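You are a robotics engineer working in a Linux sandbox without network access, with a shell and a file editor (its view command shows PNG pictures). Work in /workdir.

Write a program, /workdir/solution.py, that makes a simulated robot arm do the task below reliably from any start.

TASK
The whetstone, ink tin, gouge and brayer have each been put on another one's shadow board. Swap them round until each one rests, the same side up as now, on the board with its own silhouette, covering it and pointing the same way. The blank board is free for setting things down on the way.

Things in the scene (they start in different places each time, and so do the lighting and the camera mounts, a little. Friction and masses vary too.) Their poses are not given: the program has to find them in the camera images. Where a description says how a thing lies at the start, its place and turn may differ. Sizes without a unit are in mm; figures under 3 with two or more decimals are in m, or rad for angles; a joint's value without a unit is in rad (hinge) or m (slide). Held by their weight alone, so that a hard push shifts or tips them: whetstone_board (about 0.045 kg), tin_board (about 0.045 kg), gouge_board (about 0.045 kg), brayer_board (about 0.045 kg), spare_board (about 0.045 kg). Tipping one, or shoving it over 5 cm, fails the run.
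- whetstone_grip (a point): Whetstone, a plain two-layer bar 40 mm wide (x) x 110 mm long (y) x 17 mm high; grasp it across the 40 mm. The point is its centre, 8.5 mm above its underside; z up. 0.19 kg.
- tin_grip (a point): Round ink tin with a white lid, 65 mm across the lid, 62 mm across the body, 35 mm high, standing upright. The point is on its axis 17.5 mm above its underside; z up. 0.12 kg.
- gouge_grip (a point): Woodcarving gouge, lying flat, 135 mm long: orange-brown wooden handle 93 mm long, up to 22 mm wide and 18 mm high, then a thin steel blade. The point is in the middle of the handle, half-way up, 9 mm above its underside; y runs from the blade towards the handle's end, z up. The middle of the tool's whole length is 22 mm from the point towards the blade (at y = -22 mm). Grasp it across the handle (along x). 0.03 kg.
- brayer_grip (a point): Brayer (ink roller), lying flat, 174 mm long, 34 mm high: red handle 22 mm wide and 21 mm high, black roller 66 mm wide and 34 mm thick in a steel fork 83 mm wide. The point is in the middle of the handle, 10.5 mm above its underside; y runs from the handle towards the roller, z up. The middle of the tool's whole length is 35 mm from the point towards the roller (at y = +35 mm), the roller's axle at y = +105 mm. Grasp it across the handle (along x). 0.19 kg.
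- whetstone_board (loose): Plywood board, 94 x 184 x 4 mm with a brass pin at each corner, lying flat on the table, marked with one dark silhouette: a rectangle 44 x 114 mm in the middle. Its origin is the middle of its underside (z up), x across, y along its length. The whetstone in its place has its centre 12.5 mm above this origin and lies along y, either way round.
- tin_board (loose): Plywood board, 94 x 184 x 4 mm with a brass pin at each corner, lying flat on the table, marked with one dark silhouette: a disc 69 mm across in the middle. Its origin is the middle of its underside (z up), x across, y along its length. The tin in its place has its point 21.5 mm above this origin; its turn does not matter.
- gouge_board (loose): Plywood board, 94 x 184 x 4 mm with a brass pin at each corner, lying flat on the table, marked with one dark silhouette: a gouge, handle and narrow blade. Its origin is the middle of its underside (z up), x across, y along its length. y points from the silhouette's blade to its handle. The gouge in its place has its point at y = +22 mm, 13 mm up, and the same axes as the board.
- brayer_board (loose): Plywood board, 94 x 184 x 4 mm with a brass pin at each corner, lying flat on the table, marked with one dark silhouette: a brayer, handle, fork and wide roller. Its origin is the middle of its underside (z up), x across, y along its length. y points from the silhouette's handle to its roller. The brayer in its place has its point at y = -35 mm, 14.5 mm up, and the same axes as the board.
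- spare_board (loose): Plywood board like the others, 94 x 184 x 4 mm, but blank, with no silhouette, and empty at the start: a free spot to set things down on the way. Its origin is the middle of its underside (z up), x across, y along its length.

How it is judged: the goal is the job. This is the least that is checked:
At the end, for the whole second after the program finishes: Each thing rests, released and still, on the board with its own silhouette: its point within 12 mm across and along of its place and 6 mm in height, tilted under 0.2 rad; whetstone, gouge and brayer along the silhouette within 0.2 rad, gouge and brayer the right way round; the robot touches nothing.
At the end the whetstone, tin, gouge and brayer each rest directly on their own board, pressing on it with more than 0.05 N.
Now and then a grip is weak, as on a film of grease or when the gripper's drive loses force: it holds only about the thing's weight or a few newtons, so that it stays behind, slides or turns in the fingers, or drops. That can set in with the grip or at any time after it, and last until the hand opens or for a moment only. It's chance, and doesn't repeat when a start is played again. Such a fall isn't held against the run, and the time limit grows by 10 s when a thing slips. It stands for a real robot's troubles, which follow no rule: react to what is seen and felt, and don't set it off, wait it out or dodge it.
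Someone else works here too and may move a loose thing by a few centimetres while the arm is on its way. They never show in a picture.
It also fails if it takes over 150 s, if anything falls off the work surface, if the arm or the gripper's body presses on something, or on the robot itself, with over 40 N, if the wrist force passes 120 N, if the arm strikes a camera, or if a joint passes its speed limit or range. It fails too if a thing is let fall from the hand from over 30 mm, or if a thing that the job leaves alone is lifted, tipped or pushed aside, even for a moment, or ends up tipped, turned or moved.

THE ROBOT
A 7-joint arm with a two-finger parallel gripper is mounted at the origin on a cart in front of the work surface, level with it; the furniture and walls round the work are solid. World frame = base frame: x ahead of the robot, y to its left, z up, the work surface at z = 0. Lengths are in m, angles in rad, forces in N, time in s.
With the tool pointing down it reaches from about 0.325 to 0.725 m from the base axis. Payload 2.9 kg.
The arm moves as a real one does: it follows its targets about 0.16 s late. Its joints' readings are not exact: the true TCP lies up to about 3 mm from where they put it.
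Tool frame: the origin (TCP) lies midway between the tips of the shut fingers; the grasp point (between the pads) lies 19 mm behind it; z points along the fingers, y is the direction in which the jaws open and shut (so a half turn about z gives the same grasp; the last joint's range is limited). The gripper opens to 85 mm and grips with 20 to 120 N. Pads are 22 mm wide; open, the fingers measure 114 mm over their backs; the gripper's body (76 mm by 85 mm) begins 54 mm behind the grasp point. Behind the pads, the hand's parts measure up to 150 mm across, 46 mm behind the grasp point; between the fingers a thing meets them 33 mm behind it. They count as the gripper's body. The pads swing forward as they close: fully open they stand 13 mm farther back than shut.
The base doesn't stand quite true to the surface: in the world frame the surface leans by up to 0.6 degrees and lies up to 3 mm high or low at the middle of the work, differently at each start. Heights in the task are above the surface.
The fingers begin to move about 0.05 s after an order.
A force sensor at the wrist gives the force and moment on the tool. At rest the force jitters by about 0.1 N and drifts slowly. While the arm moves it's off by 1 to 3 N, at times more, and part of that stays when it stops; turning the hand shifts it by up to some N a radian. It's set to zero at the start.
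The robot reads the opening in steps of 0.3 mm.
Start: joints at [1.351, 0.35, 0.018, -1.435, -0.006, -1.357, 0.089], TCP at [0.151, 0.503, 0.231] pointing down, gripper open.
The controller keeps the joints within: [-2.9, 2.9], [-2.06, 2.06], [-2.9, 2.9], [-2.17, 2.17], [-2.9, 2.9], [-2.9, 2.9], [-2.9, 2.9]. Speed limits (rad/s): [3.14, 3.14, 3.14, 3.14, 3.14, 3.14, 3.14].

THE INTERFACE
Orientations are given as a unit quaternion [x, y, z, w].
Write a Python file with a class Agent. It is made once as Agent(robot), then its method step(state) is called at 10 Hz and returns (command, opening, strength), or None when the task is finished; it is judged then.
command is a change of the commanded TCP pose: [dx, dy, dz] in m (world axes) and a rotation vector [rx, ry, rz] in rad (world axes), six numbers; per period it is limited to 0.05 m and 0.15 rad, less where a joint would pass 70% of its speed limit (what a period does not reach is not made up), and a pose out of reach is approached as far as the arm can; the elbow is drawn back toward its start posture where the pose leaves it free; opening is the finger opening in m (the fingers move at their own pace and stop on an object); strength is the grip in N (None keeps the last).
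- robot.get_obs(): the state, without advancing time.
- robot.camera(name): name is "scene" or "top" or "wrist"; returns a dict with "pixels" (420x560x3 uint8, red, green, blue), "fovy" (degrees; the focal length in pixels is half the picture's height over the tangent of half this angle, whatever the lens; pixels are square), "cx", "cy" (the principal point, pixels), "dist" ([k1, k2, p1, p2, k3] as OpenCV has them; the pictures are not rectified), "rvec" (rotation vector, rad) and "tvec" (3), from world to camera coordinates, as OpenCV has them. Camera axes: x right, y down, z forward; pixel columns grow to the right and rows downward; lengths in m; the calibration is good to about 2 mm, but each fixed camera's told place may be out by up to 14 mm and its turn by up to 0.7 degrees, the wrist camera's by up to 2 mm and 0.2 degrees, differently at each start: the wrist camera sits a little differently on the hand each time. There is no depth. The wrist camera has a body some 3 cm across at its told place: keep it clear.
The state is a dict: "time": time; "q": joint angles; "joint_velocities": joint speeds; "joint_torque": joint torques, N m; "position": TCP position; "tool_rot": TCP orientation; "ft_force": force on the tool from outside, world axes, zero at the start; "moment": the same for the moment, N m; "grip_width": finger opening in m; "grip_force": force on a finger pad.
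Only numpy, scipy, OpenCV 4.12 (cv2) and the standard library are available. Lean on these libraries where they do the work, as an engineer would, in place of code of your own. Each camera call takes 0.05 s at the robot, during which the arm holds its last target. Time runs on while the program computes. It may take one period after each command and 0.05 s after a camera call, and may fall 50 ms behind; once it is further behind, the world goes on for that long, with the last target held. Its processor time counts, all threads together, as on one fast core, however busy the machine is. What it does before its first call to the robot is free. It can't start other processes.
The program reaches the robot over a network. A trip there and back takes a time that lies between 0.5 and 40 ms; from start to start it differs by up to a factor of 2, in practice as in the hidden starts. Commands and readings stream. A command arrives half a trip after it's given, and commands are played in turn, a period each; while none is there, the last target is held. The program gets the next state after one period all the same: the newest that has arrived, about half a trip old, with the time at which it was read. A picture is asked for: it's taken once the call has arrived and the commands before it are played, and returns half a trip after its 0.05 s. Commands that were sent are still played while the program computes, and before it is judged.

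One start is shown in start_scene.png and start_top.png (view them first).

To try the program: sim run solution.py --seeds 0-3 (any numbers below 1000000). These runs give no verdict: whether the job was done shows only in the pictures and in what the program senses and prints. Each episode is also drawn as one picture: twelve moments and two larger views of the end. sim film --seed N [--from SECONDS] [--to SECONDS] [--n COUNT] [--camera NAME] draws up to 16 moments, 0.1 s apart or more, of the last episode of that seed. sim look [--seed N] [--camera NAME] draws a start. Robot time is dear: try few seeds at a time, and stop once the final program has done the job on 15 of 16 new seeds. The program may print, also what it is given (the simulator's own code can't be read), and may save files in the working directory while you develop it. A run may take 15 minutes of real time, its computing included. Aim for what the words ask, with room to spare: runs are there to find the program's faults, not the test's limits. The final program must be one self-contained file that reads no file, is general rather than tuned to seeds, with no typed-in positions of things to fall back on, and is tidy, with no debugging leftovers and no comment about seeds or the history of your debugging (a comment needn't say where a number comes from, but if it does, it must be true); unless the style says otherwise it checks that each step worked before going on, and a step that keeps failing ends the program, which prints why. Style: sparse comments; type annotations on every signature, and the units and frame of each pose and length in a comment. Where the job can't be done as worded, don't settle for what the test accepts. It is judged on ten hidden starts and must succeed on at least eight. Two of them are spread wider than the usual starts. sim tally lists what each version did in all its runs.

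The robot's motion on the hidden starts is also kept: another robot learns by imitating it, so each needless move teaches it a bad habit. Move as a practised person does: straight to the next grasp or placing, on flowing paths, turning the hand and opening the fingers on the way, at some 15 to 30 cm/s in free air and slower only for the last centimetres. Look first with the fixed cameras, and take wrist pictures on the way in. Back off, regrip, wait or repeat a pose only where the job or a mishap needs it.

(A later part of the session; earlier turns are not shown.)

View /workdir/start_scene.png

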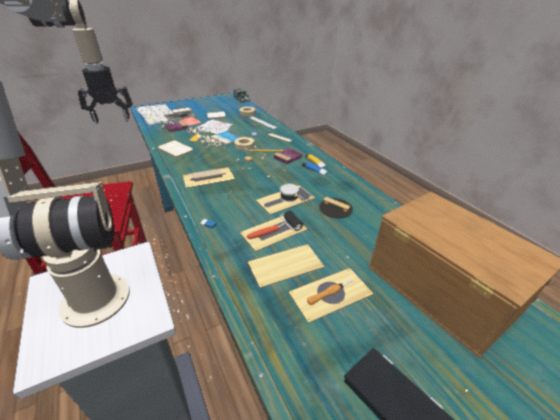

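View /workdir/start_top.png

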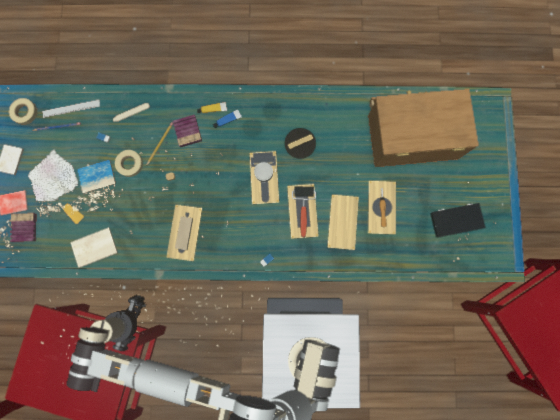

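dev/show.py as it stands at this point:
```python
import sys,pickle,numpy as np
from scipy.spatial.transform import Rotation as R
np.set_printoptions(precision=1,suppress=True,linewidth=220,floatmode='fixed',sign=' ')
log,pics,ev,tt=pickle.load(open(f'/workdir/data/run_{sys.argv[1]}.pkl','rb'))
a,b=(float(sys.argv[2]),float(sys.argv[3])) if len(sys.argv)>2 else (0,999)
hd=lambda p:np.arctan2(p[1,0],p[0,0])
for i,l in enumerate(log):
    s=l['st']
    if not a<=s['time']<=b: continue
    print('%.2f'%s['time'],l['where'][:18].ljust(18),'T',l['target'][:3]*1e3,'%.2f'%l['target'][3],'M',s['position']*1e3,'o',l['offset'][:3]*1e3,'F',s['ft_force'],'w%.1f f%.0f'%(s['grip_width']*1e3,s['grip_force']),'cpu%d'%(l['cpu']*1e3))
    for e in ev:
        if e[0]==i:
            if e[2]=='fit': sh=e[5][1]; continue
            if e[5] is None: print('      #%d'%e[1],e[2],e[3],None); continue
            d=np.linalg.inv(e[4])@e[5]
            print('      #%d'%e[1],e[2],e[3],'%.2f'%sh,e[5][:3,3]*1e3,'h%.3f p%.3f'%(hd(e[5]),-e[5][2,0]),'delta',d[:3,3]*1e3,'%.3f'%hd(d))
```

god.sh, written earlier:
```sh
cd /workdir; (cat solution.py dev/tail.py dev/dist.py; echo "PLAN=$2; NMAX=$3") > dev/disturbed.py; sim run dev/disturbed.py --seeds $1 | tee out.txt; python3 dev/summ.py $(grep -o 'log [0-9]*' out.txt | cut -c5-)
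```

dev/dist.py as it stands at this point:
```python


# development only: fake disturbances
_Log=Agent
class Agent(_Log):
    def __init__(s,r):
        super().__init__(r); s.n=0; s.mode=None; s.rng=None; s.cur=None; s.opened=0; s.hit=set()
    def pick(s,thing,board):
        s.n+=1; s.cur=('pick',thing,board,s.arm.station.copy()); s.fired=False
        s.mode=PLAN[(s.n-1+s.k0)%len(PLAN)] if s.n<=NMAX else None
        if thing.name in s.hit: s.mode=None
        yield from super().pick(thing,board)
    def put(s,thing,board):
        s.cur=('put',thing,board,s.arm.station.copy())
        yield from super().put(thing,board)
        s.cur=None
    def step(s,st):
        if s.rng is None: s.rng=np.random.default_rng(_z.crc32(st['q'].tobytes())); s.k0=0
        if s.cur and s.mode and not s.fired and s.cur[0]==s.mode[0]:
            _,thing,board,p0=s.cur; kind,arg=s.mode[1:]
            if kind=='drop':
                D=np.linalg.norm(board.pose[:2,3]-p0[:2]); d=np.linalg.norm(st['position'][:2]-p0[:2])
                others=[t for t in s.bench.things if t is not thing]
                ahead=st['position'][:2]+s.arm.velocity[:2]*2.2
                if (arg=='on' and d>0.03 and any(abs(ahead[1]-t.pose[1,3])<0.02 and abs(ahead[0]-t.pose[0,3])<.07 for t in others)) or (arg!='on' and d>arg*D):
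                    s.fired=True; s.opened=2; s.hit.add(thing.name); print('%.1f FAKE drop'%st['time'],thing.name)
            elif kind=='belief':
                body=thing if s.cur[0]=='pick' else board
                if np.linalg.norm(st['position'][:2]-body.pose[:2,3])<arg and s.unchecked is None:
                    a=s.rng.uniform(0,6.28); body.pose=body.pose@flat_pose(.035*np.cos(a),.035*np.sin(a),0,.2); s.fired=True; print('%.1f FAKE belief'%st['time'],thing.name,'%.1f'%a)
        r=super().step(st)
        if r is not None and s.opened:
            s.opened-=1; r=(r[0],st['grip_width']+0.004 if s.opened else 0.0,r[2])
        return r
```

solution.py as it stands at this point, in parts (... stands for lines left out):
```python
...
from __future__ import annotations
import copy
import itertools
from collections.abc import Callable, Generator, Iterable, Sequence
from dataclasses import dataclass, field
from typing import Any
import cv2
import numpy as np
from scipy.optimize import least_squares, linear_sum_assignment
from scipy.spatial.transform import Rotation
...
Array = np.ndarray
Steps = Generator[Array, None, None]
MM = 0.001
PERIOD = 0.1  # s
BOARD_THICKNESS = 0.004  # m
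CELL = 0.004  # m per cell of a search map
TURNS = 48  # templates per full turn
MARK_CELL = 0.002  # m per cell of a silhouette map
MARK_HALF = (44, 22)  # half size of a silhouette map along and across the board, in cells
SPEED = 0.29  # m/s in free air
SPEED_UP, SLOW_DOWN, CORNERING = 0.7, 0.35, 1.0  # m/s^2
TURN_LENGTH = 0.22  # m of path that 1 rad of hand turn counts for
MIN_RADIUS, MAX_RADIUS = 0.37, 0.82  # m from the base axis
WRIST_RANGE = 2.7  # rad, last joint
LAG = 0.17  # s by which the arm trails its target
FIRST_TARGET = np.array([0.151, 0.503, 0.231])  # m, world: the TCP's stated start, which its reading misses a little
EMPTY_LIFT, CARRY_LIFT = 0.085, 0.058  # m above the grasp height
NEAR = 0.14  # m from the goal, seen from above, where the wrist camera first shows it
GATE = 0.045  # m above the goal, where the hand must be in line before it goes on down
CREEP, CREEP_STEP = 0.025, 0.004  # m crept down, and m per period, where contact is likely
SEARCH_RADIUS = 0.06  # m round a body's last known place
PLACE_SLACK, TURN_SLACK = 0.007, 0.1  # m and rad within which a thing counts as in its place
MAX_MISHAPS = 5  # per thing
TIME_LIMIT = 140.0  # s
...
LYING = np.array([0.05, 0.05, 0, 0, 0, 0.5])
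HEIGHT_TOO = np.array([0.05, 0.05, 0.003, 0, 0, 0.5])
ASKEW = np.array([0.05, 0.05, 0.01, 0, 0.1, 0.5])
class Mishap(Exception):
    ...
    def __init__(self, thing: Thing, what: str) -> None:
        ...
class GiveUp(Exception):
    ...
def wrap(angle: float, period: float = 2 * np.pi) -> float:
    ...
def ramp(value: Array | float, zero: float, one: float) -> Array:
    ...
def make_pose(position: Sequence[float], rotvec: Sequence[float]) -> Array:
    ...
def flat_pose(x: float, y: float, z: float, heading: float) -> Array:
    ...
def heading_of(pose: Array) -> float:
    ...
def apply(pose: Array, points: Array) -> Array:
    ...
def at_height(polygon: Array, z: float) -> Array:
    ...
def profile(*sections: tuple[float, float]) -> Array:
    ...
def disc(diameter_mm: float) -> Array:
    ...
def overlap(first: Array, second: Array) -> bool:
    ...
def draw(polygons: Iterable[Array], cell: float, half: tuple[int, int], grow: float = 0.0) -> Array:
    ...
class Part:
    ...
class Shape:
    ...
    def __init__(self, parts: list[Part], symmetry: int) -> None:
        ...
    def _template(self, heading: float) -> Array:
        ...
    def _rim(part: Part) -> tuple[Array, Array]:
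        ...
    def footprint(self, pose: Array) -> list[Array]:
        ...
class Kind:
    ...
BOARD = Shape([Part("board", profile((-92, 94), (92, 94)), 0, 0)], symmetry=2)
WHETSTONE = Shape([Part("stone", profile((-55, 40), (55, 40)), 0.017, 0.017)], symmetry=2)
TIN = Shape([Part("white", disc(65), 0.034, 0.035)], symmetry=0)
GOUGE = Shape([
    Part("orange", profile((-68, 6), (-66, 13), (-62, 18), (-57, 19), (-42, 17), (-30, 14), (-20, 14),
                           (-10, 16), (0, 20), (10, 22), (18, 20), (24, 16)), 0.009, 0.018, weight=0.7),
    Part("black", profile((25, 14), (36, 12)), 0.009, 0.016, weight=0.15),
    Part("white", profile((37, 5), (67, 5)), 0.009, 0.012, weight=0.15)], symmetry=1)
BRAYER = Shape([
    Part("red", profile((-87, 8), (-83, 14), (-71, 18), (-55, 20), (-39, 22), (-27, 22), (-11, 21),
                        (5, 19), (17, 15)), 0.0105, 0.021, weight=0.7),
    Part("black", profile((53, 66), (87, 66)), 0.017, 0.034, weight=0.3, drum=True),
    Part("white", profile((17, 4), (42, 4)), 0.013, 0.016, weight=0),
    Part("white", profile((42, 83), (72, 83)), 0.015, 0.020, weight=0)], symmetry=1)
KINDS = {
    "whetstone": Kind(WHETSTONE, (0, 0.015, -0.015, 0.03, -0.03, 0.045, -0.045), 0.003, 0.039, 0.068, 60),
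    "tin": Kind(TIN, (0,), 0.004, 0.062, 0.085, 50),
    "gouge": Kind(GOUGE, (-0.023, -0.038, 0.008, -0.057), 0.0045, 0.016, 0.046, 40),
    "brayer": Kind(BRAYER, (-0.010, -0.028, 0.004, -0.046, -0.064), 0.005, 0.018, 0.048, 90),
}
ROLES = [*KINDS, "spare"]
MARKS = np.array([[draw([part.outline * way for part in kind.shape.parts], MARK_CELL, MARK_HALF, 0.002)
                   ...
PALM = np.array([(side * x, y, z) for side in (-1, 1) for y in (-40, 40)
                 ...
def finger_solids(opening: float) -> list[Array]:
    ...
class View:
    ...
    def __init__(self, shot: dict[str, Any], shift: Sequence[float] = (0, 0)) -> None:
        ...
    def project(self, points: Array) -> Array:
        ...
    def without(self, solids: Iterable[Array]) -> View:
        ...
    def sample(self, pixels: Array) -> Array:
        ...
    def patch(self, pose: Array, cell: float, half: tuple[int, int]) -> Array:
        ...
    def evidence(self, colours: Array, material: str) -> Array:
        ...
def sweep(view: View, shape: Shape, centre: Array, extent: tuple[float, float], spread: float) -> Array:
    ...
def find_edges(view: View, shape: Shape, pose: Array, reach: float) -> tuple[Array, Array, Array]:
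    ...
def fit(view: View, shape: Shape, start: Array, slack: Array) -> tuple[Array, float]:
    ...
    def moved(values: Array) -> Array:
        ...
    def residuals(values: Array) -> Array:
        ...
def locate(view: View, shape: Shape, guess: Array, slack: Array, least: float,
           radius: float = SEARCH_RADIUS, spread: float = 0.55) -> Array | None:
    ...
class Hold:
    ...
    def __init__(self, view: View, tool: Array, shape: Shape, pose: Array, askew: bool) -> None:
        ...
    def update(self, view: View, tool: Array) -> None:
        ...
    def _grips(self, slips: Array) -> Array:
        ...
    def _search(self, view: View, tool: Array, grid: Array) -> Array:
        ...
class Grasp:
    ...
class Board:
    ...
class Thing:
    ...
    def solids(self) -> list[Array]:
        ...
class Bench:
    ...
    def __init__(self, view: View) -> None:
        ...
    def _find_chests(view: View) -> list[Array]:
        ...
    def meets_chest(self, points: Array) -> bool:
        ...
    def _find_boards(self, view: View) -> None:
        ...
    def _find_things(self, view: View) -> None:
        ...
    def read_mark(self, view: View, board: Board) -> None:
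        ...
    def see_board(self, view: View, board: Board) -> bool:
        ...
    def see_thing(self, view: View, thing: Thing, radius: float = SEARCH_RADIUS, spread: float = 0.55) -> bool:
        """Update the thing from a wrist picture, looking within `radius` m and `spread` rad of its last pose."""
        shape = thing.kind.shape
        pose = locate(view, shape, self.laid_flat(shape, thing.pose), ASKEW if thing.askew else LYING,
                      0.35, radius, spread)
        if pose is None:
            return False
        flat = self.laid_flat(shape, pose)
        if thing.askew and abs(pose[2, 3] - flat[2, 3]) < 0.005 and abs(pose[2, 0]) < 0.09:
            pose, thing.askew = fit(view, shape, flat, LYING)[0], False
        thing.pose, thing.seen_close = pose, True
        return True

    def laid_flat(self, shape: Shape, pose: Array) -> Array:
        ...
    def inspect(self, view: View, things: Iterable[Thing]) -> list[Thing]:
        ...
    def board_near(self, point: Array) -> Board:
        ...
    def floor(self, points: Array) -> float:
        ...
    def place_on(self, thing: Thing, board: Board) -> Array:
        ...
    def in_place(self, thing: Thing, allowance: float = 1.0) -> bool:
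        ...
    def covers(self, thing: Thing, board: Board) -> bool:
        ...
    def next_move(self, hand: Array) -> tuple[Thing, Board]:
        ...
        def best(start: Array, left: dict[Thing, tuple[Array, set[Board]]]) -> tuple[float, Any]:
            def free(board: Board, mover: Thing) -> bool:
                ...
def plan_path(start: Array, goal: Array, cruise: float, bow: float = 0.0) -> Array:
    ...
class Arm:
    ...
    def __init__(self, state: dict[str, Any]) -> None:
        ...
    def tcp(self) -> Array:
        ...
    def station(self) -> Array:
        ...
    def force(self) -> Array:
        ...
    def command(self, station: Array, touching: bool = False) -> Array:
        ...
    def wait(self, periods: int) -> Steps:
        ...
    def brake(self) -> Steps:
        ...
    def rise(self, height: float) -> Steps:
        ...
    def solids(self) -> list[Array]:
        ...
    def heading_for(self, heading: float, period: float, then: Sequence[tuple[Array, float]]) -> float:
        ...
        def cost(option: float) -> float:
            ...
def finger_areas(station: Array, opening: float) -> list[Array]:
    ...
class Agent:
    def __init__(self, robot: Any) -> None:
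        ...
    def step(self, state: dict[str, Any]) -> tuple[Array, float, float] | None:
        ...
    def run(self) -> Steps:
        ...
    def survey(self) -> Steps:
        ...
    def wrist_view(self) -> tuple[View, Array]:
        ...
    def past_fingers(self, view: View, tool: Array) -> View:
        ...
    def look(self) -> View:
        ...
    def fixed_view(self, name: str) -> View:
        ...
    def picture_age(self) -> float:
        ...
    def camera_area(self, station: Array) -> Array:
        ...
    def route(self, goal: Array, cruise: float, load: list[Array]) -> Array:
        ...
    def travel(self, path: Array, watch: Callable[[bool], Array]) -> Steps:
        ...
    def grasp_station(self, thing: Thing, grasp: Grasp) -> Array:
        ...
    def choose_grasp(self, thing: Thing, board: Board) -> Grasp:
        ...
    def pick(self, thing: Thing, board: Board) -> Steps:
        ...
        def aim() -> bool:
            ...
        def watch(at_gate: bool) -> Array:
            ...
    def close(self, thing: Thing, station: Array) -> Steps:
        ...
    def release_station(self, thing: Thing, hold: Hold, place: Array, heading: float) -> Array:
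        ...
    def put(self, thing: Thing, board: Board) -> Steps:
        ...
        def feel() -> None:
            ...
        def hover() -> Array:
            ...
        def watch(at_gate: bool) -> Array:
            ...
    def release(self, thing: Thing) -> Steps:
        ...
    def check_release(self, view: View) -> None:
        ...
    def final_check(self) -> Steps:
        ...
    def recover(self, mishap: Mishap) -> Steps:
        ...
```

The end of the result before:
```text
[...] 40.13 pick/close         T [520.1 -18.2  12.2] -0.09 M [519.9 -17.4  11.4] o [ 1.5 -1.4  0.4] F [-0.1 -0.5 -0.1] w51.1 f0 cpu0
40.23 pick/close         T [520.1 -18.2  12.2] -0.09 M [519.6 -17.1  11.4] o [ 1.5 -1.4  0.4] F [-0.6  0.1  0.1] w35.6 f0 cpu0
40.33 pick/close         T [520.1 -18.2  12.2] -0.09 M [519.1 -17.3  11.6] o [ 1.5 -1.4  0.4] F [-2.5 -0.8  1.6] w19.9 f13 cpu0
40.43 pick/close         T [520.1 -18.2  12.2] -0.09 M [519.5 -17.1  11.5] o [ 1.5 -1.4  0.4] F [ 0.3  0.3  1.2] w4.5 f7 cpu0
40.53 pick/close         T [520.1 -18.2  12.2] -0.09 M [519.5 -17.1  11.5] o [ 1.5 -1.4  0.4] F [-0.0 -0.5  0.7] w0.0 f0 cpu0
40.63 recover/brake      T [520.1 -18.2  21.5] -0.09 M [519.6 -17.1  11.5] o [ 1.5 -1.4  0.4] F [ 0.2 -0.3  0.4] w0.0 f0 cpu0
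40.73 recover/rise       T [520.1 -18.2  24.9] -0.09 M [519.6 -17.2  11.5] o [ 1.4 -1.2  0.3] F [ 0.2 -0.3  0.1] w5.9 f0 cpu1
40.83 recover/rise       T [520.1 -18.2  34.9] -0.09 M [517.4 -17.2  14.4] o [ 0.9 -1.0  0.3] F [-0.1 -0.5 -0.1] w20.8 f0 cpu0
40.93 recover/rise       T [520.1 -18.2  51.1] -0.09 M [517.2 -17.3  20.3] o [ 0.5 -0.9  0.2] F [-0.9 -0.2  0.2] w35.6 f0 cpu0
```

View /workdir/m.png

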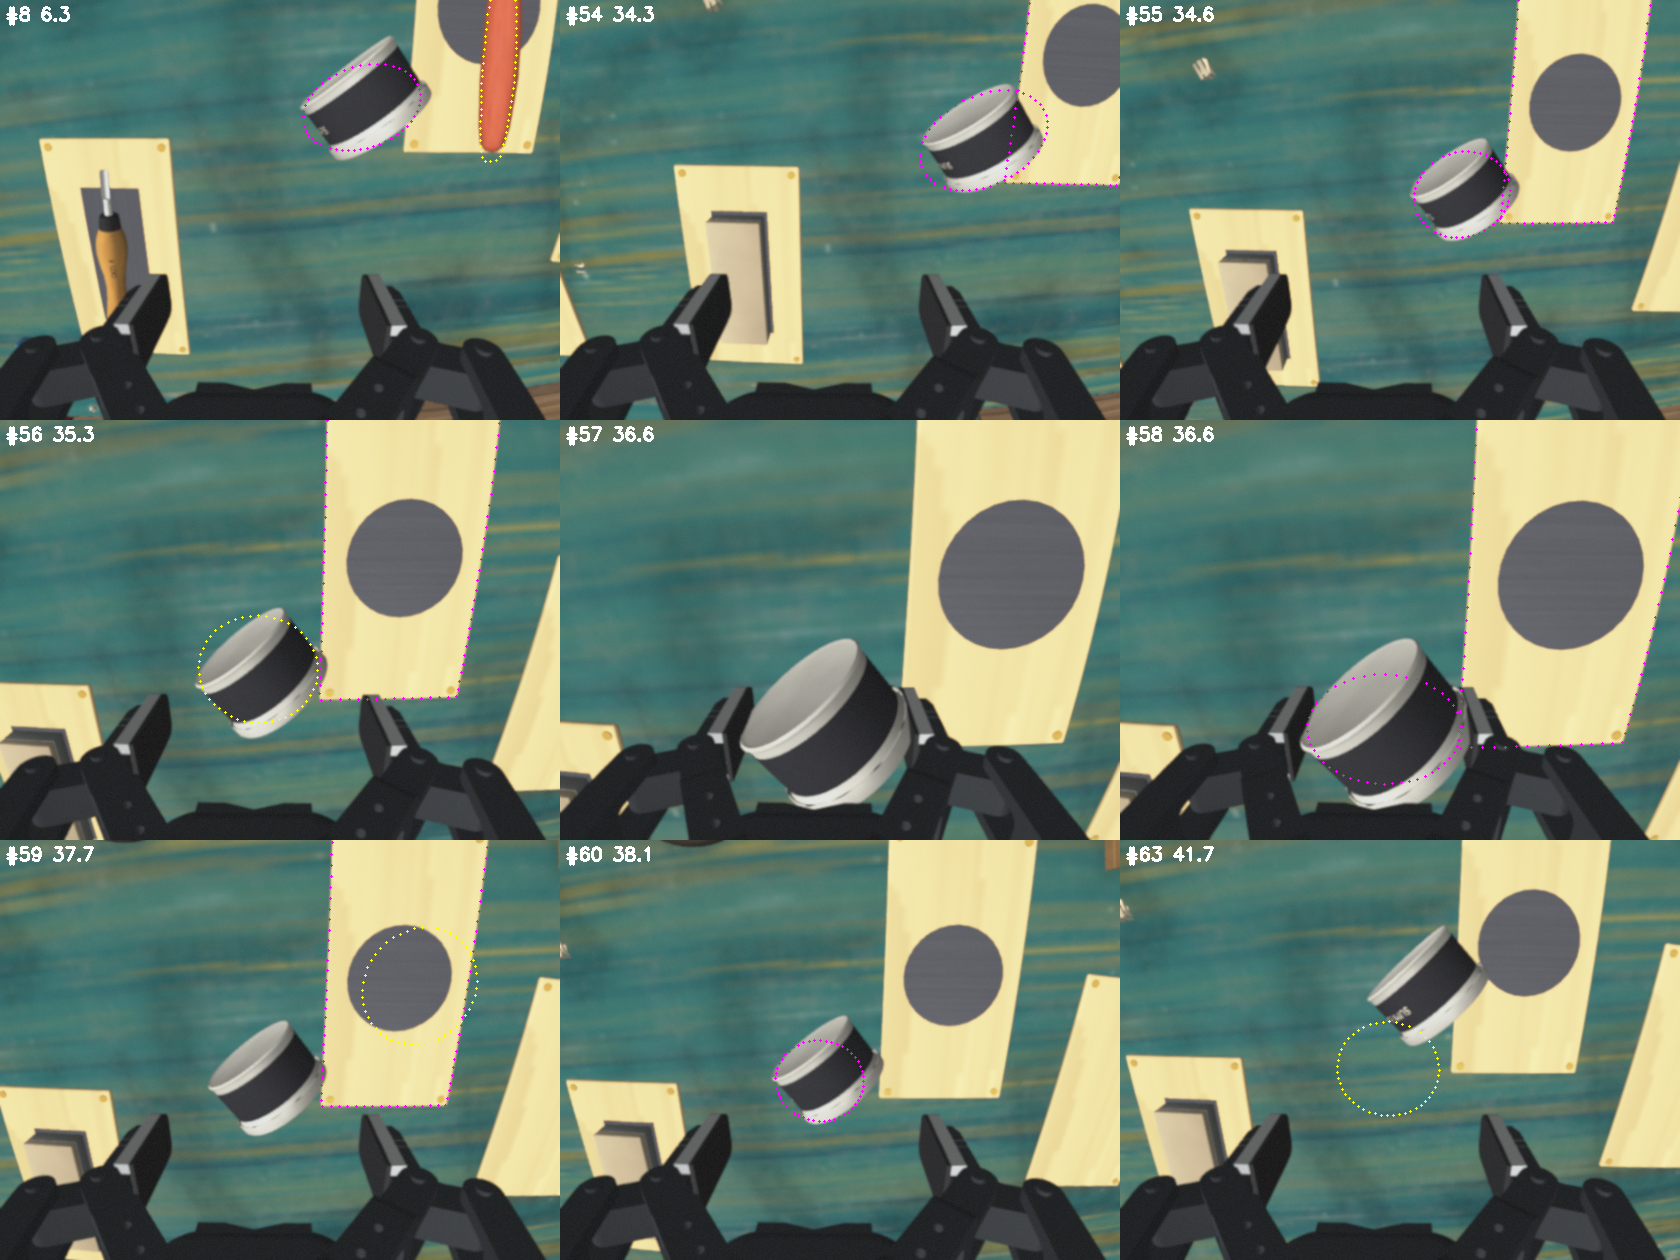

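```bash
cd /workdir && python3 - <<'E'
s=open('solution.py').read()
def rep(a,b):
    global s
    assert s.count(a)==1,(s.count(a),a)
    s=s.replace(a,b)
rep('''        flat = self.laid_flat(shape, pose)
        if thing.askew and''','''        flat = self.laid_flat(shape, pose)
        if pose[2, 3] < flat[2, 3] - 0.015:
            return False
        if thing.askew and''')
open('solution.py','w').write(s)
d=open('dev/dist.py').read()
d=d.replace("st['grip_width']+0.004 if","st['grip_width']+GAP if")
d=d.replace("        r=super().step(st)\n","        if st['time']>STOP and s.job is not None: s.job=iter(())\n        r=super().step(st)\n")
d+="\nGAP=0.004; STOP=999\n"
open('dev/dist.py','w').write(d)
E
bash dev/god.sh 13 "[('put','drop',0.15)]" "1; GAP=0.0025; STOP=14"
```

```text
seed 13: ran (15.57 s, 0.38 s of it while the program computed)
  peaks (forces smoothed over 0.04 s; joint_speed as a share of its limit): {'wrist_N': 17.64, 'joint_speed': 0.29}
  printed:
    4.6 FAKE drop brayer
    log 0615
seed 13 drawn, picture: /workdir/pics/film_21_13.png
1 run
== 0615 14.1s 21 pics; offset [ 5.5 -2.4  1.1] nominal [ 6.1 -1.9  0.2]
  4.7 #7 held91 brayer 0.70 [ 0.4 -0.0 -4.5] pitch -0.04
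  6.1 #8 held95 brayer 0.82 [ 0.4 -0.0 -4.5] pitch -0.04
  6.3 #9 held95 brayer 0.82 [ 0.4 -0.0 -4.5] pitch -0.04
  placed b(0,-0,-0.00) w(2,2,0.00)
  force [('7.6', 'put/release', 16), ('3.7', 'put', 15), ('3.6', 'put', 12), ('11.0', 'put', 10)]
  4.7 weak z68 88/17 88/17 25/19 88/17 88/17 88/17 88/17 88/17 88/17 88/17
```

```bash
cd /workdir && python3 dev/show.py 0615 5.9 8 | cut -c1-150; bash dev/god.sh 13 "[('put','drop',0.15)]" "1; GAP=0.0036; STOP=12"; python3 dev/show.py 0615 4.4 12 | cut -c1-150
```

```text
5.98 put                T [ 509.5 -225.9   83.0] -0.26 M [ 507.0 -152.0   86.1] o [ 5.1 -1.2  0.8] F [ 0.5  1.3 -0.8] w16.6 f88 cpu0
6.08 put                T [ 510.7 -251.4   80.5] -0.27 M [ 508.1 -180.3   86.0] o [ 5.1 -1.2  0.9] F [ 1.1  0.7 -1.9] w16.6 f88 cpu64
      #8 held95 brayer 0.82 [ 519.2 -184.8   76.6] h-0.257 p-0.045 delta [ 0.4 -0.0 -4.5] 0.000
      #8 locate board 0.90 [ 523.6 -302.3    1.1] h-0.269 p-0.000 delta [ 0.6  2.5 -2.9] -0.008
6.23 put                T [ 511.8 -272.7   74.3] -0.27 M [ 506.8 -221.2   85.6] o [ 5.0 -1.2  1.0] F [ 0.0 -2.1 -0.4] w16.6 f88 cpu0
6.33 put                T [ 512.8 -288.5   63.9] -0.27 M [ 508.6 -241.0   83.7] o [ 4.9 -1.2  1.1] F [ 0.5  0.6 -1.6] w16.6 f88 cpu59
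      #9 held95 brayer 0.82 [ 519.6 -245.8   74.4] h-0.276 p-0.046 delta [ 0.4 -0.0 -4.5] 0.000
      #9 locate board 0.68 [ 524.4 -302.2    1.4] h-0.271 p-0.000 delta [ 0.7  0.3  0.3] -0.001
6.48 put                T [ 513.5 -296.2   50.4] -0.27 M [ 509.0 -269.1   77.8] o [ 4.8 -1.2  1.1] F [ 0.4 -1.0 -1.5] w16.6 f88 cpu1
6.58 put                T [ 513.7 -297.6   38.2] -0.27 M [ 510.0 -281.8   69.6] o [ 4.5 -1.2  1.2] F [ 0.6  0.3 -1.7] w16.6 f88 cpu1
6.68 put                T [ 513.8 -297.5   29.5] -0.27 M [ 511.7 -291.5   57.4] o [ 4.4 -1.1  1.2] F [-0.0 -0.7 -2.4] w16.6 f88 cpu0
6.78 put                T [ 513.9 -297.5   24.7] -0.27 M [ 513.1 -295.7   44.9] o [ 4.4 -1.1  1.2] F [ 0.8 -0.2 -2.8] w16.6 f88 cpu0
6.88 put                T [ 513.9 -297.5   22.5] -0.27 M [ 515.9 -297.8   35.9] o [ 4.7 -1.1  1.2] F [-0.0  0.2 -2.6] w16.6 f88 cpu0
6.98 put                T [ 513.8 -297.6   18.5] -0.27 M [ 517.6 -298.8   30.0] o [ 5.2 -1.3  1.2] F [ 0.9 -0.3 -2.2] w16.6 f88 cpu0
7.08 put                T [ 513.8 -297.6   14.5] -0.27 M [ 516.7 -298.5   25.0] o [ 5.6 -1.4  1.3] F [ 0.8  0.2 -2.2] w16.6 f88 cpu0
7.18 put                T [ 513.8 -297.6   10.5] -0.27 M [ 515.7 -298.4   20.6] o [ 5.8 -1.5  1.2] F [ 0.7  0.3 -1.9] w16.6 f88 cpu0
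7.28 put                T [ 513.8 -297.6    6.5] -0.27 M [ 514.9 -298.2   16.3] o [ 5.9 -1.6  1.2] F [ 0.5  0.4 -2.0] w16.6 f88 cpu0
7.38 put                T [ 513.8 -297.6    2.5] -0.27 M [ 514.3 -298.0   12.1] o [ 5.9 -1.7  1.1] F [ 0.8 -0.1 -1.7] w16.6 f88 cpu1
7.48 put                T [ 513.8 -297.6    1.3] -0.27 M [ 514.0 -298.0    8.1] o [ 5.9 -1.7  1.1] F [ 0.2  0.7  0.1] w16.6 f88 cpu0
7.58 put/release        T [ 513.8 -297.6    6.1] -0.27 M [ 514.2 -298.4    6.6] o [ 5.9 -1.7  1.1] F [-3.2  3.3 16.4] w16.6 f90 cpu0
7.68 pick               T [ 513.8 -297.6    9.6] -0.27 M [ 515.2 -298.5    5.2] o [ 6.2 -1.9  1.5] F [ 0.9  0.7  0.2] w22.6 f0 cpu15
7.78 pick               T [ 513.8 -297.6   20.0] -0.27 M [ 514.8 -297.7    4.1] o [ 6.3 -1.9  1.7] F [ 1.1 -0.2  0.5] w37.4 f0 cpu0
7.88 pick               T [ 513.8 -297.4   37.3] -0.27 M [ 513.5 -297.1    4.3] o [ 6.2 -1.7  1.4] F [ 0.9  0.5 -0.7] w47.8 f0 cpu0
7.98 pick               T [ 513.1 -292.5   59.3] -0.27 M [ 510.9 -296.2   10.6] o [ 5.8 -1.5  1.4] F [ 0.8 -0.2 -0.5] w48.1 f0 cpu0
seed 13: ran (13.56 s, 0.33 s of it while the program computed)
  peaks (forces smoothed over 0.04 s; joint_speed as a share of its limit): {'wrist_N': 17.04, 'joint_speed': 0.43}
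  printed:
    4.5 FAKE drop brayer
    log 0615
seed 13 drawn, picture: /workdir/pics/film_22_13.png
1 run
== 0615 12.1s 18 pics; offset [ 5.6 -1.0  1.2] nominal [ 6.1 -1.9  0.2]
  4.6 #7 held91 brayer 0.53 [-0.0 -0.0 -5.0] pitch -0.00
  5.7 #8 held94 brayer 0.00 [-28.2   0.0 -26.8] pitch 0.63
  placed b(7,1,0.02)
  force [('3.7', 'put', 15), ('3.5', 'put', 12), ('6.0', 'put', 7), ('4.9', 'put', 6)]
  4.6 weak z68 88/17 88/17 8/20 88/17 88/16 88/16 88/16 88/16 88/16 88/16
4.42 put                T [ 497.0  179.6   66.9] -0.25 M [ 495.4  252.6   66.4] o [ 4.3 -1.2  0.3] F [ 0.7 -0.5 -0.7] w16.6 f88 cpu0
4.53 put                T [ 497.9  150.6   66.9] -0.25 M [ 496.8  223.8   67.4] o [ 4.4 -1.3  0.4] F [ 0.2  0.3 -1.7] w16.6 f88 cpu0
4.62 put                T [ 498.8  121.6   71.1] -0.25 M [ 498.0  194.7   67.9] o [ 4.4 -1.3  0.4] F [ 0.6  0.5 -1.2] w20.2 f8 cpu226
      #7 held91 brayer 0.53 [ 508.7  190.4   58.0] h-0.243 p0.001 delta [-0.0 -0.0 -5.0] 0.000
4.83 put                T [ 499.7   92.6   75.2] -0.25 M [ 501.3  147.2   69.1] o [ 4.6 -1.2  0.4] F [ 1.3 -2.0 -0.1] w16.6 f88 cpu1
4.93 put                T [ 500.6   63.7   77.9] -0.25 M [ 500.1  137.5   70.6] o [ 4.6 -1.2  0.4] F [-0.5  6.0 -2.3] w16.3 f88 cpu0
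5.03 put                T [ 501.5   34.7   79.4] -0.25 M [ 501.6  109.5   73.7] o [ 4.7 -1.2  0.4] F [-0.0  0.1 -2.0] w16.3 f88 cpu1
5.13 put                T [ 502.4    5.7   80.1] -0.25 M [ 503.3   81.5   76.8] o [ 4.9 -1.2  0.4] F [ 1.1  0.4 -2.1] w16.3 f88 cpu0
5.23 put                T [503.2 -23.3  80.3] -0.25 M [ 504.6   52.5   79.0] o [ 5.1 -1.2  0.4] F [ 0.8  1.3 -2.0] w16.3 f88 cpu0
5.33 put                T [504.1 -52.2  80.3] -0.25 M [ 505.4   23.3   80.2] o [ 5.2 -1.2  0.4] F [ 0.8  0.1 -1.6] w16.3 f88 cpu0
5.43 put                T [505.0 -81.2  80.2] -0.26 M [505.4  -5.9  80.4] o [ 5.3 -1.2  0.4] F [-0.1  1.3 -2.2] w16.3 f88 cpu0
5.53 put                T [ 505.9 -110.2   80.2] -0.26 M [503.7 -35.2  80.8] o [ 5.3 -1.2  0.5] F [ 0.5  0.2 -1.7] w16.3 f88 cpu0
5.63 put                T [ 506.8 -139.2   80.1] -0.26 M [504.3 -64.1  82.5] o [ 5.3 -1.2  0.5] F [-0.1  1.6 -2.3] w16.3 f88 cpu1
5.73 put                T [ 511.0 -169.0   90.6] -0.26 M [506.2 -94.4  83.1] o [ 5.3 -1.2  0.6] F [ 1.2  0.0 -2.8] w12.2 f83 cpu201
      #8 held94 brayer 0.00 [489.8 -91.8  51.3] h-0.253 p0.622 delta [-28.2   0.0 -26.8] -0.000
5.93 put                T [ 516.1 -199.1  104.3] -0.26 M [ 502.6 -144.6   84.8] o [ 5.1 -1.2  0.7] F [-1.4 -1.6 -1.4] w11.9 f83 cpu0
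6.03 put                T [ 521.5 -229.2  118.8] -0.26 M [ 508.8 -154.5   90.0] o [ 5.0 -1.1  0.6] F [ 1.6  6.5 -2.1] w11.9 f83 cpu0
6.13 put                T [ 527.5 -256.0  131.9] -0.27 M [ 513.6 -182.3  100.9] o [ 5.0 -1.1  0.6] F [ 1.7  0.0 -2.6] w11.9 f83 cpu51
      #9 held78 brayer 0.92 [ 497.1 -179.4   69.1] h-0.257 p0.626 delta [-28.2   0.0 -26.8] -0.000
      #9 locate board 1.00 [ 523.8 -302.2    1.0] h-0.270 p-0.000 delta [ 0.7  2.6 -3.0] -0.008
6.28 put                T [ 532.2 -278.3  137.3] -0.27 M [ 518.3 -225.6  117.7] o [ 4.9 -1.1  0.7] F [ 0.4 -1.9 -2.0] w11.9 f83 cpu0
6.38 put                T [ 535.4 -294.6  133.6] -0.27 M [ 523.0 -245.1  127.7] o [ 4.9 -1.1  0.6] F [ 1.2  0.2 -1.8] w11.9 f83 cpu63
      #10 held78 brayer 0.96 [ 506.6 -241.9   95.9] h-0.280 p0.625 delta [-28.2   0.0 -26.8] -0.000
      #10 locate board 0.72 [ 524.8 -301.8    1.4] h-0.270 p-0.000 delta [ 0.8  0.6  0.4] -0.000
6.54 put                T [ 537.1 -302.5  123.2] -0.27 M [ 529.1 -275.9  137.1] o [ 4.7 -1.1  0.7] F [ 1.8  0.1 -1.1] w11.9 f83 cpu0
6.64 put                T [ 537.7 -303.9  112.1] -0.27 M [ 530.7 -289.4  136.1] o [ 4.5 -1.1  0.8] F [-0.1  0.2 -1.6] w11.9 f83 cpu0
6.74 put                T [ 537.9 -303.8  103.5] -0.27 M [ 533.5 -299.0  128.6] o [ 4.2 -1.1  0.9] F [ 0.1 -0.9 -2.1] w11.9 f83 cpu0
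6.84 put                T [ 537.9 -303.8   98.6] -0.27 M [ 535.8 -302.8  118.2] o [ 4.1 -1.1  0.8] F [ 0.7 -0.1 -2.4] w11.9 f83 cpu16
      #11 held78 brayer 0.97 [ 519.3 -299.6   86.4] h-0.280 p0.628 delta [-28.2   0.0 -26.8] -0.000
6.99 put                T [ 537.8 -303.8   96.1] -0.27 M [ 540.3 -304.8  108.4] o [ 4.5 -1.2  0.9] F [ 1.3 -0.4 -1.7] w11.9 f83 cpu1
7.09 put                T [ 537.7 -303.8   92.1] -0.27 M [ 540.8 -304.8  103.1] o [ 4.9 -1.4  1.0] F [ 0.7  0.1 -2.5] w11.9 f83 cpu0
7.19 put                T [ 537.7 -303.8   88.1] -0.27 M [ 540.1 -304.5   98.6] o [ 5.2 -1.5  1.1] F [ 0.6  0.4 -1.7] w11.9 f83 cpu0
7.29 put                T [ 537.7 -303.8   84.1] -0.27 M [ 539.4 -304.4   94.3] o [ 5.4 -1.5  1.0] F [ 0.4  0.3 -1.9] w11.9 f83 cpu0
7.39 put                T [ 537.7 -303.8   80.1] -0.27 M [ 538.7 -304.3   90.0] o [ 5.5 -1.6  1.0] F [ 0.6  0.0 -1.7] w11.9 f83 cpu1
7.49 put                T [ 537.7 -303.8   76.1] -0.27 M [ 538.3 -304.2   85.9] o [ 5.6 -1.7  0.9] F [ 0.7  0.3 -1.6] w11.9 f83 cpu0
7.59 put                T [ 537.7 -303.8   72.1] -0.27 M [ 538.0 -304.2   81.8] o [ 5.6 -1.7  0.9] F [ 0.5 -0.0 -1.8] w11.9 f83 cpu0
7.69 put                T [ 537.7 -303.8   68.1] -0.27 M [ 537.8 -304.2   77.9] o [ 5.6 -1.8  0.8] F [ 0.1  0.7 -1.0] w11.9 f83 cpu0
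7.79 put                T [ 537.7 -303.8   67.3] -0.27 M [ 537.8 -304.4   74.3] o [ 5.6 -1.8  0.8] F [ 0.1  0.8  0.8] w11.9 f83 cpu0
7.89 put                T [ 537.7 -303.8   63.7] -0.27 M [ 537.7 -304.4   70.7] o [ 5.6 -1.8  0.8] F [-0.4  0.7  1.2] w11.9 f82 cpu0
7.99 put                T [ 537.7 -303.8   61.3] -0.27 M [ 537.9 -304.5   68.3] o [ 5.6 -1.8  0.8] F [-0.4 -0.0  1.4] w11.9 f79 cpu0
8.09 put                T [ 537.7 -303.8   58.5] -0.27 M [ 537.8 -304.3   65.5] o [ 5.6 -1.8  0.8] F [-0.7  0.2  1.9] w11.9 f79 cpu0
8.19 put                T [ 537.7 -303.8   55.9] -0.27 M [ 537.8 -304.3   62.7] o [ 5.6 -1.8  0.8] F [-0.4  0.5  2.3] w11.6 f79 cpu0
8.29 put                T [ 537.7 -303.8   53.8] -0.27 M [ 537.8 -304.2   59.9] o [ 5.6 -1.8  0.8] F [-0.6  0.6  2.5] w11.6 f80 cpu0
8.39 put                T [ 537.7 -303.8   51.8] -0.27 M [ 537.8 -304.2   57.2] o [ 5.6 -1.8  0.8] F [-0.5  0.5  2.6] w11.3 f79 cpu0
8.49 put                T [ 537.7 -303.8   50.1] -0.27 M [ 537.8 -304.1   54.9] o [ 5.6 -1.8  0.8] F [-0.6  0.4  2.6] w11.3 f80 cpu0
8.59 put                T [ 537.7 -303.8   48.6] -0.27 M [ 537.8 -304.2   52.9] o [ 5.6 -1.8  0.8] F [-0.6  0.4  2.9] w11.0 f80 cpu0
8.69 put                T [ 537.7 -303.8   47.2] -0.27 M [ 537.8 -304.2   51.0] o [ 5.6 -1.8  0.8] F [-0.7  0.3  3.0] w11.0 f80 cpu0
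8.79 put                T [ 537.7 -303.8   45.9] -0.27 M [ 537.8 -304.2   49.3] o [ 5.6 -1.8  0.8] F [-0.9  0.3  3.2] w11.0 f80 cpu0
8.89 put                T [ 537.7 -303.8   44.7] -0.27 M [ 537.8 -304.0   47.7] o [ 5.6 -1.8  0.8] F [-1.3  0.2  3.3] w10.7 f80 cpu0
8.99 put/release        T [ 537.7 -303.8   45.9] -0.27 M [ 537.8 -304.1   46.4] o [ 5.6 -1.8  0.8] F [-1.0  0.1  3.3] w10.7 f80 cpu0
9.09 put/release        T [ 537.7 -303.8   45.9] -0.27 M [ 537.8 -303.3   44.7] o [ 5.6 -1.8  0.8] F [ 0.6  0.4 -0.4] w14.6 f0 cpu0
9.19 pick               T [ 537.7 -303.8   49.2] -0.27 M [ 538.0 -303.2   44.6] o [ 5.6 -1.6  0.7] F [ 0.4  0.6  0.0] w29.4 f0 cpu19
9.29 pick               T [ 537.7 -303.8   59.0] -0.27 M [ 538.1 -303.3   44.5] o [ 5.7 -1.6  0.4] F [ 0.5  0.4  0.0] w44.5 f0 cpu0
9.39 pick               T [ 537.0 -300.1   72.6] -0.27 M [ 537.5 -303.4   44.5] o [ 5.6 -1.5  0.2] F [ 0.5  0.0 -0.5] w48.1 f0 cpu0
9.49 pick               T [ 534.5 -287.2   83.2] -0.26 M [ 534.4 -302.3   49.3] o [ 5.1 -1.3  0.1] F [ 0.1  0.4 -0.9] w48.1 f0 cpu1
9.59 pick               T [ 530.3 -265.1   89.6] -0.25 M [ 533.9 -301.3   62.0] o [ 4.7 -1.2  0.1] F [ 0.4 -0.1 -0.0] w48.1 f0 cpu0
9.69 pick               T [ 525.2 -238.2   91.9] -0.22 M [ 536.3 -295.0   77.1] o [ 4.8 -1.2  0.1] F [ 1.3 -1.3  1.4] w48.1 f0 cpu98
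      #12 locate board 0.67 [ 524.5 -301.9    1.1] h-0.275 p-0.000 delta [-0.3 -0.1 -0.2] -0.005
      #12 locate brayer 0.97 [ 531.5 -302.9    1.1] h-0.253 p-0.000 delta [ 6.7  0.7  0.0] 0.017
9.84 pick               T [ 520.0 -211.1   92.0] -0.20 M [ 533.6 -269.7   88.4] o [ 4.9 -1.2  0.1] F [ 1.1  0.6  1.1] w53.8 f0 cpu0
9.94 pick               T [ 514.8 -183.9   92.0] -0.18 M [ 528.3 -250.6   91.4] o [ 5.0 -1.2  0.1] F [ 0.1 -1.2  0.9] w67.4 f0 cpu0
10.04 pick               T [ 509.6 -156.8   92.0] -0.16 M [ 524.3 -225.1   92.9] o [ 5.0 -1.2  0.2] F [ 0.3  0.4  0.5] w68.0 f0 cpu0
10.14 pick               T [ 504.4 -129.6   92.0] -0.14 M [ 519.6 -198.3   93.6] o [ 5.0 -1.2  0.3] F [ 1.2 -0.7  0.2] w68.0 f0 cpu0
10.24 pick               T [ 499.3 -102.5   92.0] -0.12 M [ 514.6 -171.1   93.8] o [ 5.1 -1.2  0.3] F [ 1.4  0.7  0.2] w68.0 f0 cpu0
10.34 pick               T [494.1 -75.3  92.0] -0.10 M [ 509.5 -143.5   93.8] o [ 5.1 -1.2  0.4] F [ 0.2 -0.8  1.0] w68.0 f0 cpu0
10.44 pick               T [488.9 -48.2  92.0] -0.08 M [ 504.3 -116.0   93.8] o [ 5.1 -1.2  0.4] F [ 0.6  0.2  0.2] w68.0 f0 cpu1
10.54 pick               T [483.7 -21.1  92.0] -0.06 M [499.1 -88.2  93.8] o [ 5.2 -1.2  0.5] F [-0.5  0.2  1.3] w68.0 f0 cpu0
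10.64 pick               T [ 478.5    6.1   92.0] -0.04 M [493.9 -60.2  93.8] o [ 5.2 -1.1  0.6] F [ 0.7 -0.5  0.4] w68.0 f0 cpu1
10.74 pick               T [ 473.3   33.2   92.0] -0.02 M [488.7 -31.9  93.7] o [ 5.2 -1.1  0.6] F [ 0.8  0.5 -0.0] w68.0 f0 cpu0
10.84 pick               T [ 468.1   60.4   92.0] -0.00 M [483.2  -4.8  93.7] o [ 5.2 -1.1  0.7] F [ 0.9  0.1 -0.4] w68.0 f0 cpu0
10.94 pick               T [ 463.0   87.5   92.0] 0.02 M [ 477.8   22.3   93.7] o [ 5.2 -1.1  0.7] F [-0.1  0.3  0.8] w68.0 f0 cpu0
11.04 pick               T [ 458.8  115.0   92.3] 0.04 M [ 472.4   49.3   93.6] o [ 5.3 -1.1  0.8] F [ 0.3  1.3 -0.4] w68.0 f0 cpu92
      #13 locate board 0.66 [ 448.0  187.0    5.0] h0.072 p-0.000 delta [ 2.7 -0.2  1.0] -0.017
      #13 locate whetstone 0.81 [ 447.8  184.0    5.0] h0.085 p-0.000 delta [ 2.5  0.8  0.0] -0.005
11.19 pick               T [ 454.7  141.5   89.2] 0.05 M [ 465.3   83.3   93.6] o [ 5.3 -1.1  0.8] F [ 1.2 -0.1 -0.0] w68.0 f0 cpu1
11.29 pick               T [ 451.3  162.8   80.1] 0.07 M [ 462.0  103.1   93.5] o [ 5.4 -1.1  0.9] F [ 1.2  0.8  0.3] w68.0 f0 cpu0
11.39 pick               T [ 449.1  176.5   65.4] 0.08 M [ 458.2  125.5   93.2] o [ 5.4 -1.1  1.0] F [ 1.5 -0.6  1.5] w68.0 f0 cpu0
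11.49 pick               T [ 447.6  182.9   48.3] 0.08 M [ 453.8  151.2   87.4] o [ 5.4 -1.1  1.0] F [ 0.6  0.8 -0.1] w68.0 f0 cpu100
      #14 locate board 0.86 [ 446.3  187.4    3.8] h0.075 p-0.000 delta [-1.6  0.5 -1.3] 0.003
      #14 locate whetstone 0.97 [ 446.1  184.8    3.8] h0.086 p-0.000 delta [-1.6  0.9  0.0] 0.002
11.65 pick               T [ 446.8  184.5   33.4] 0.09 M [ 450.9  174.5   72.0] o [ 5.5 -1.1  1.1] F [ 0.5  0.0 -0.4] w68.0 f0 cpu2
11.75 pick               T [ 446.4  184.4   21.6] 0.09 M [ 448.9  181.4   57.6] o [ 5.6 -1.1  1.1] F [ 0.4  0.7 -0.3] w68.0 f0 cpu119
      #15 locate board 0.90 [ 445.9  187.2    3.5] h0.075 p-0.000 delta [-0.4 -0.2 -0.3] 0.000
      #15 locate whetstone 0.97 [ 445.8  184.0    3.5] h0.087 p-0.000 delta [-0.3 -0.7  0.0] 0.000
11.90 pick               T [ 446.1  184.3   13.2] 0.09 M [ 447.1  185.3   38.8] o [ 5.6 -1.0  1.1] F [ 0.9  0.4 -0.1] w68.0 f0 cpu0
12.00 pick               T [ 445.9  184.2    8.7] 0.09 M [ 446.8  184.8   27.9] o [ 5.6 -1.0  1.2] F [ 0.9  0.1 -0.8] w68.0 f0 cpu0
```

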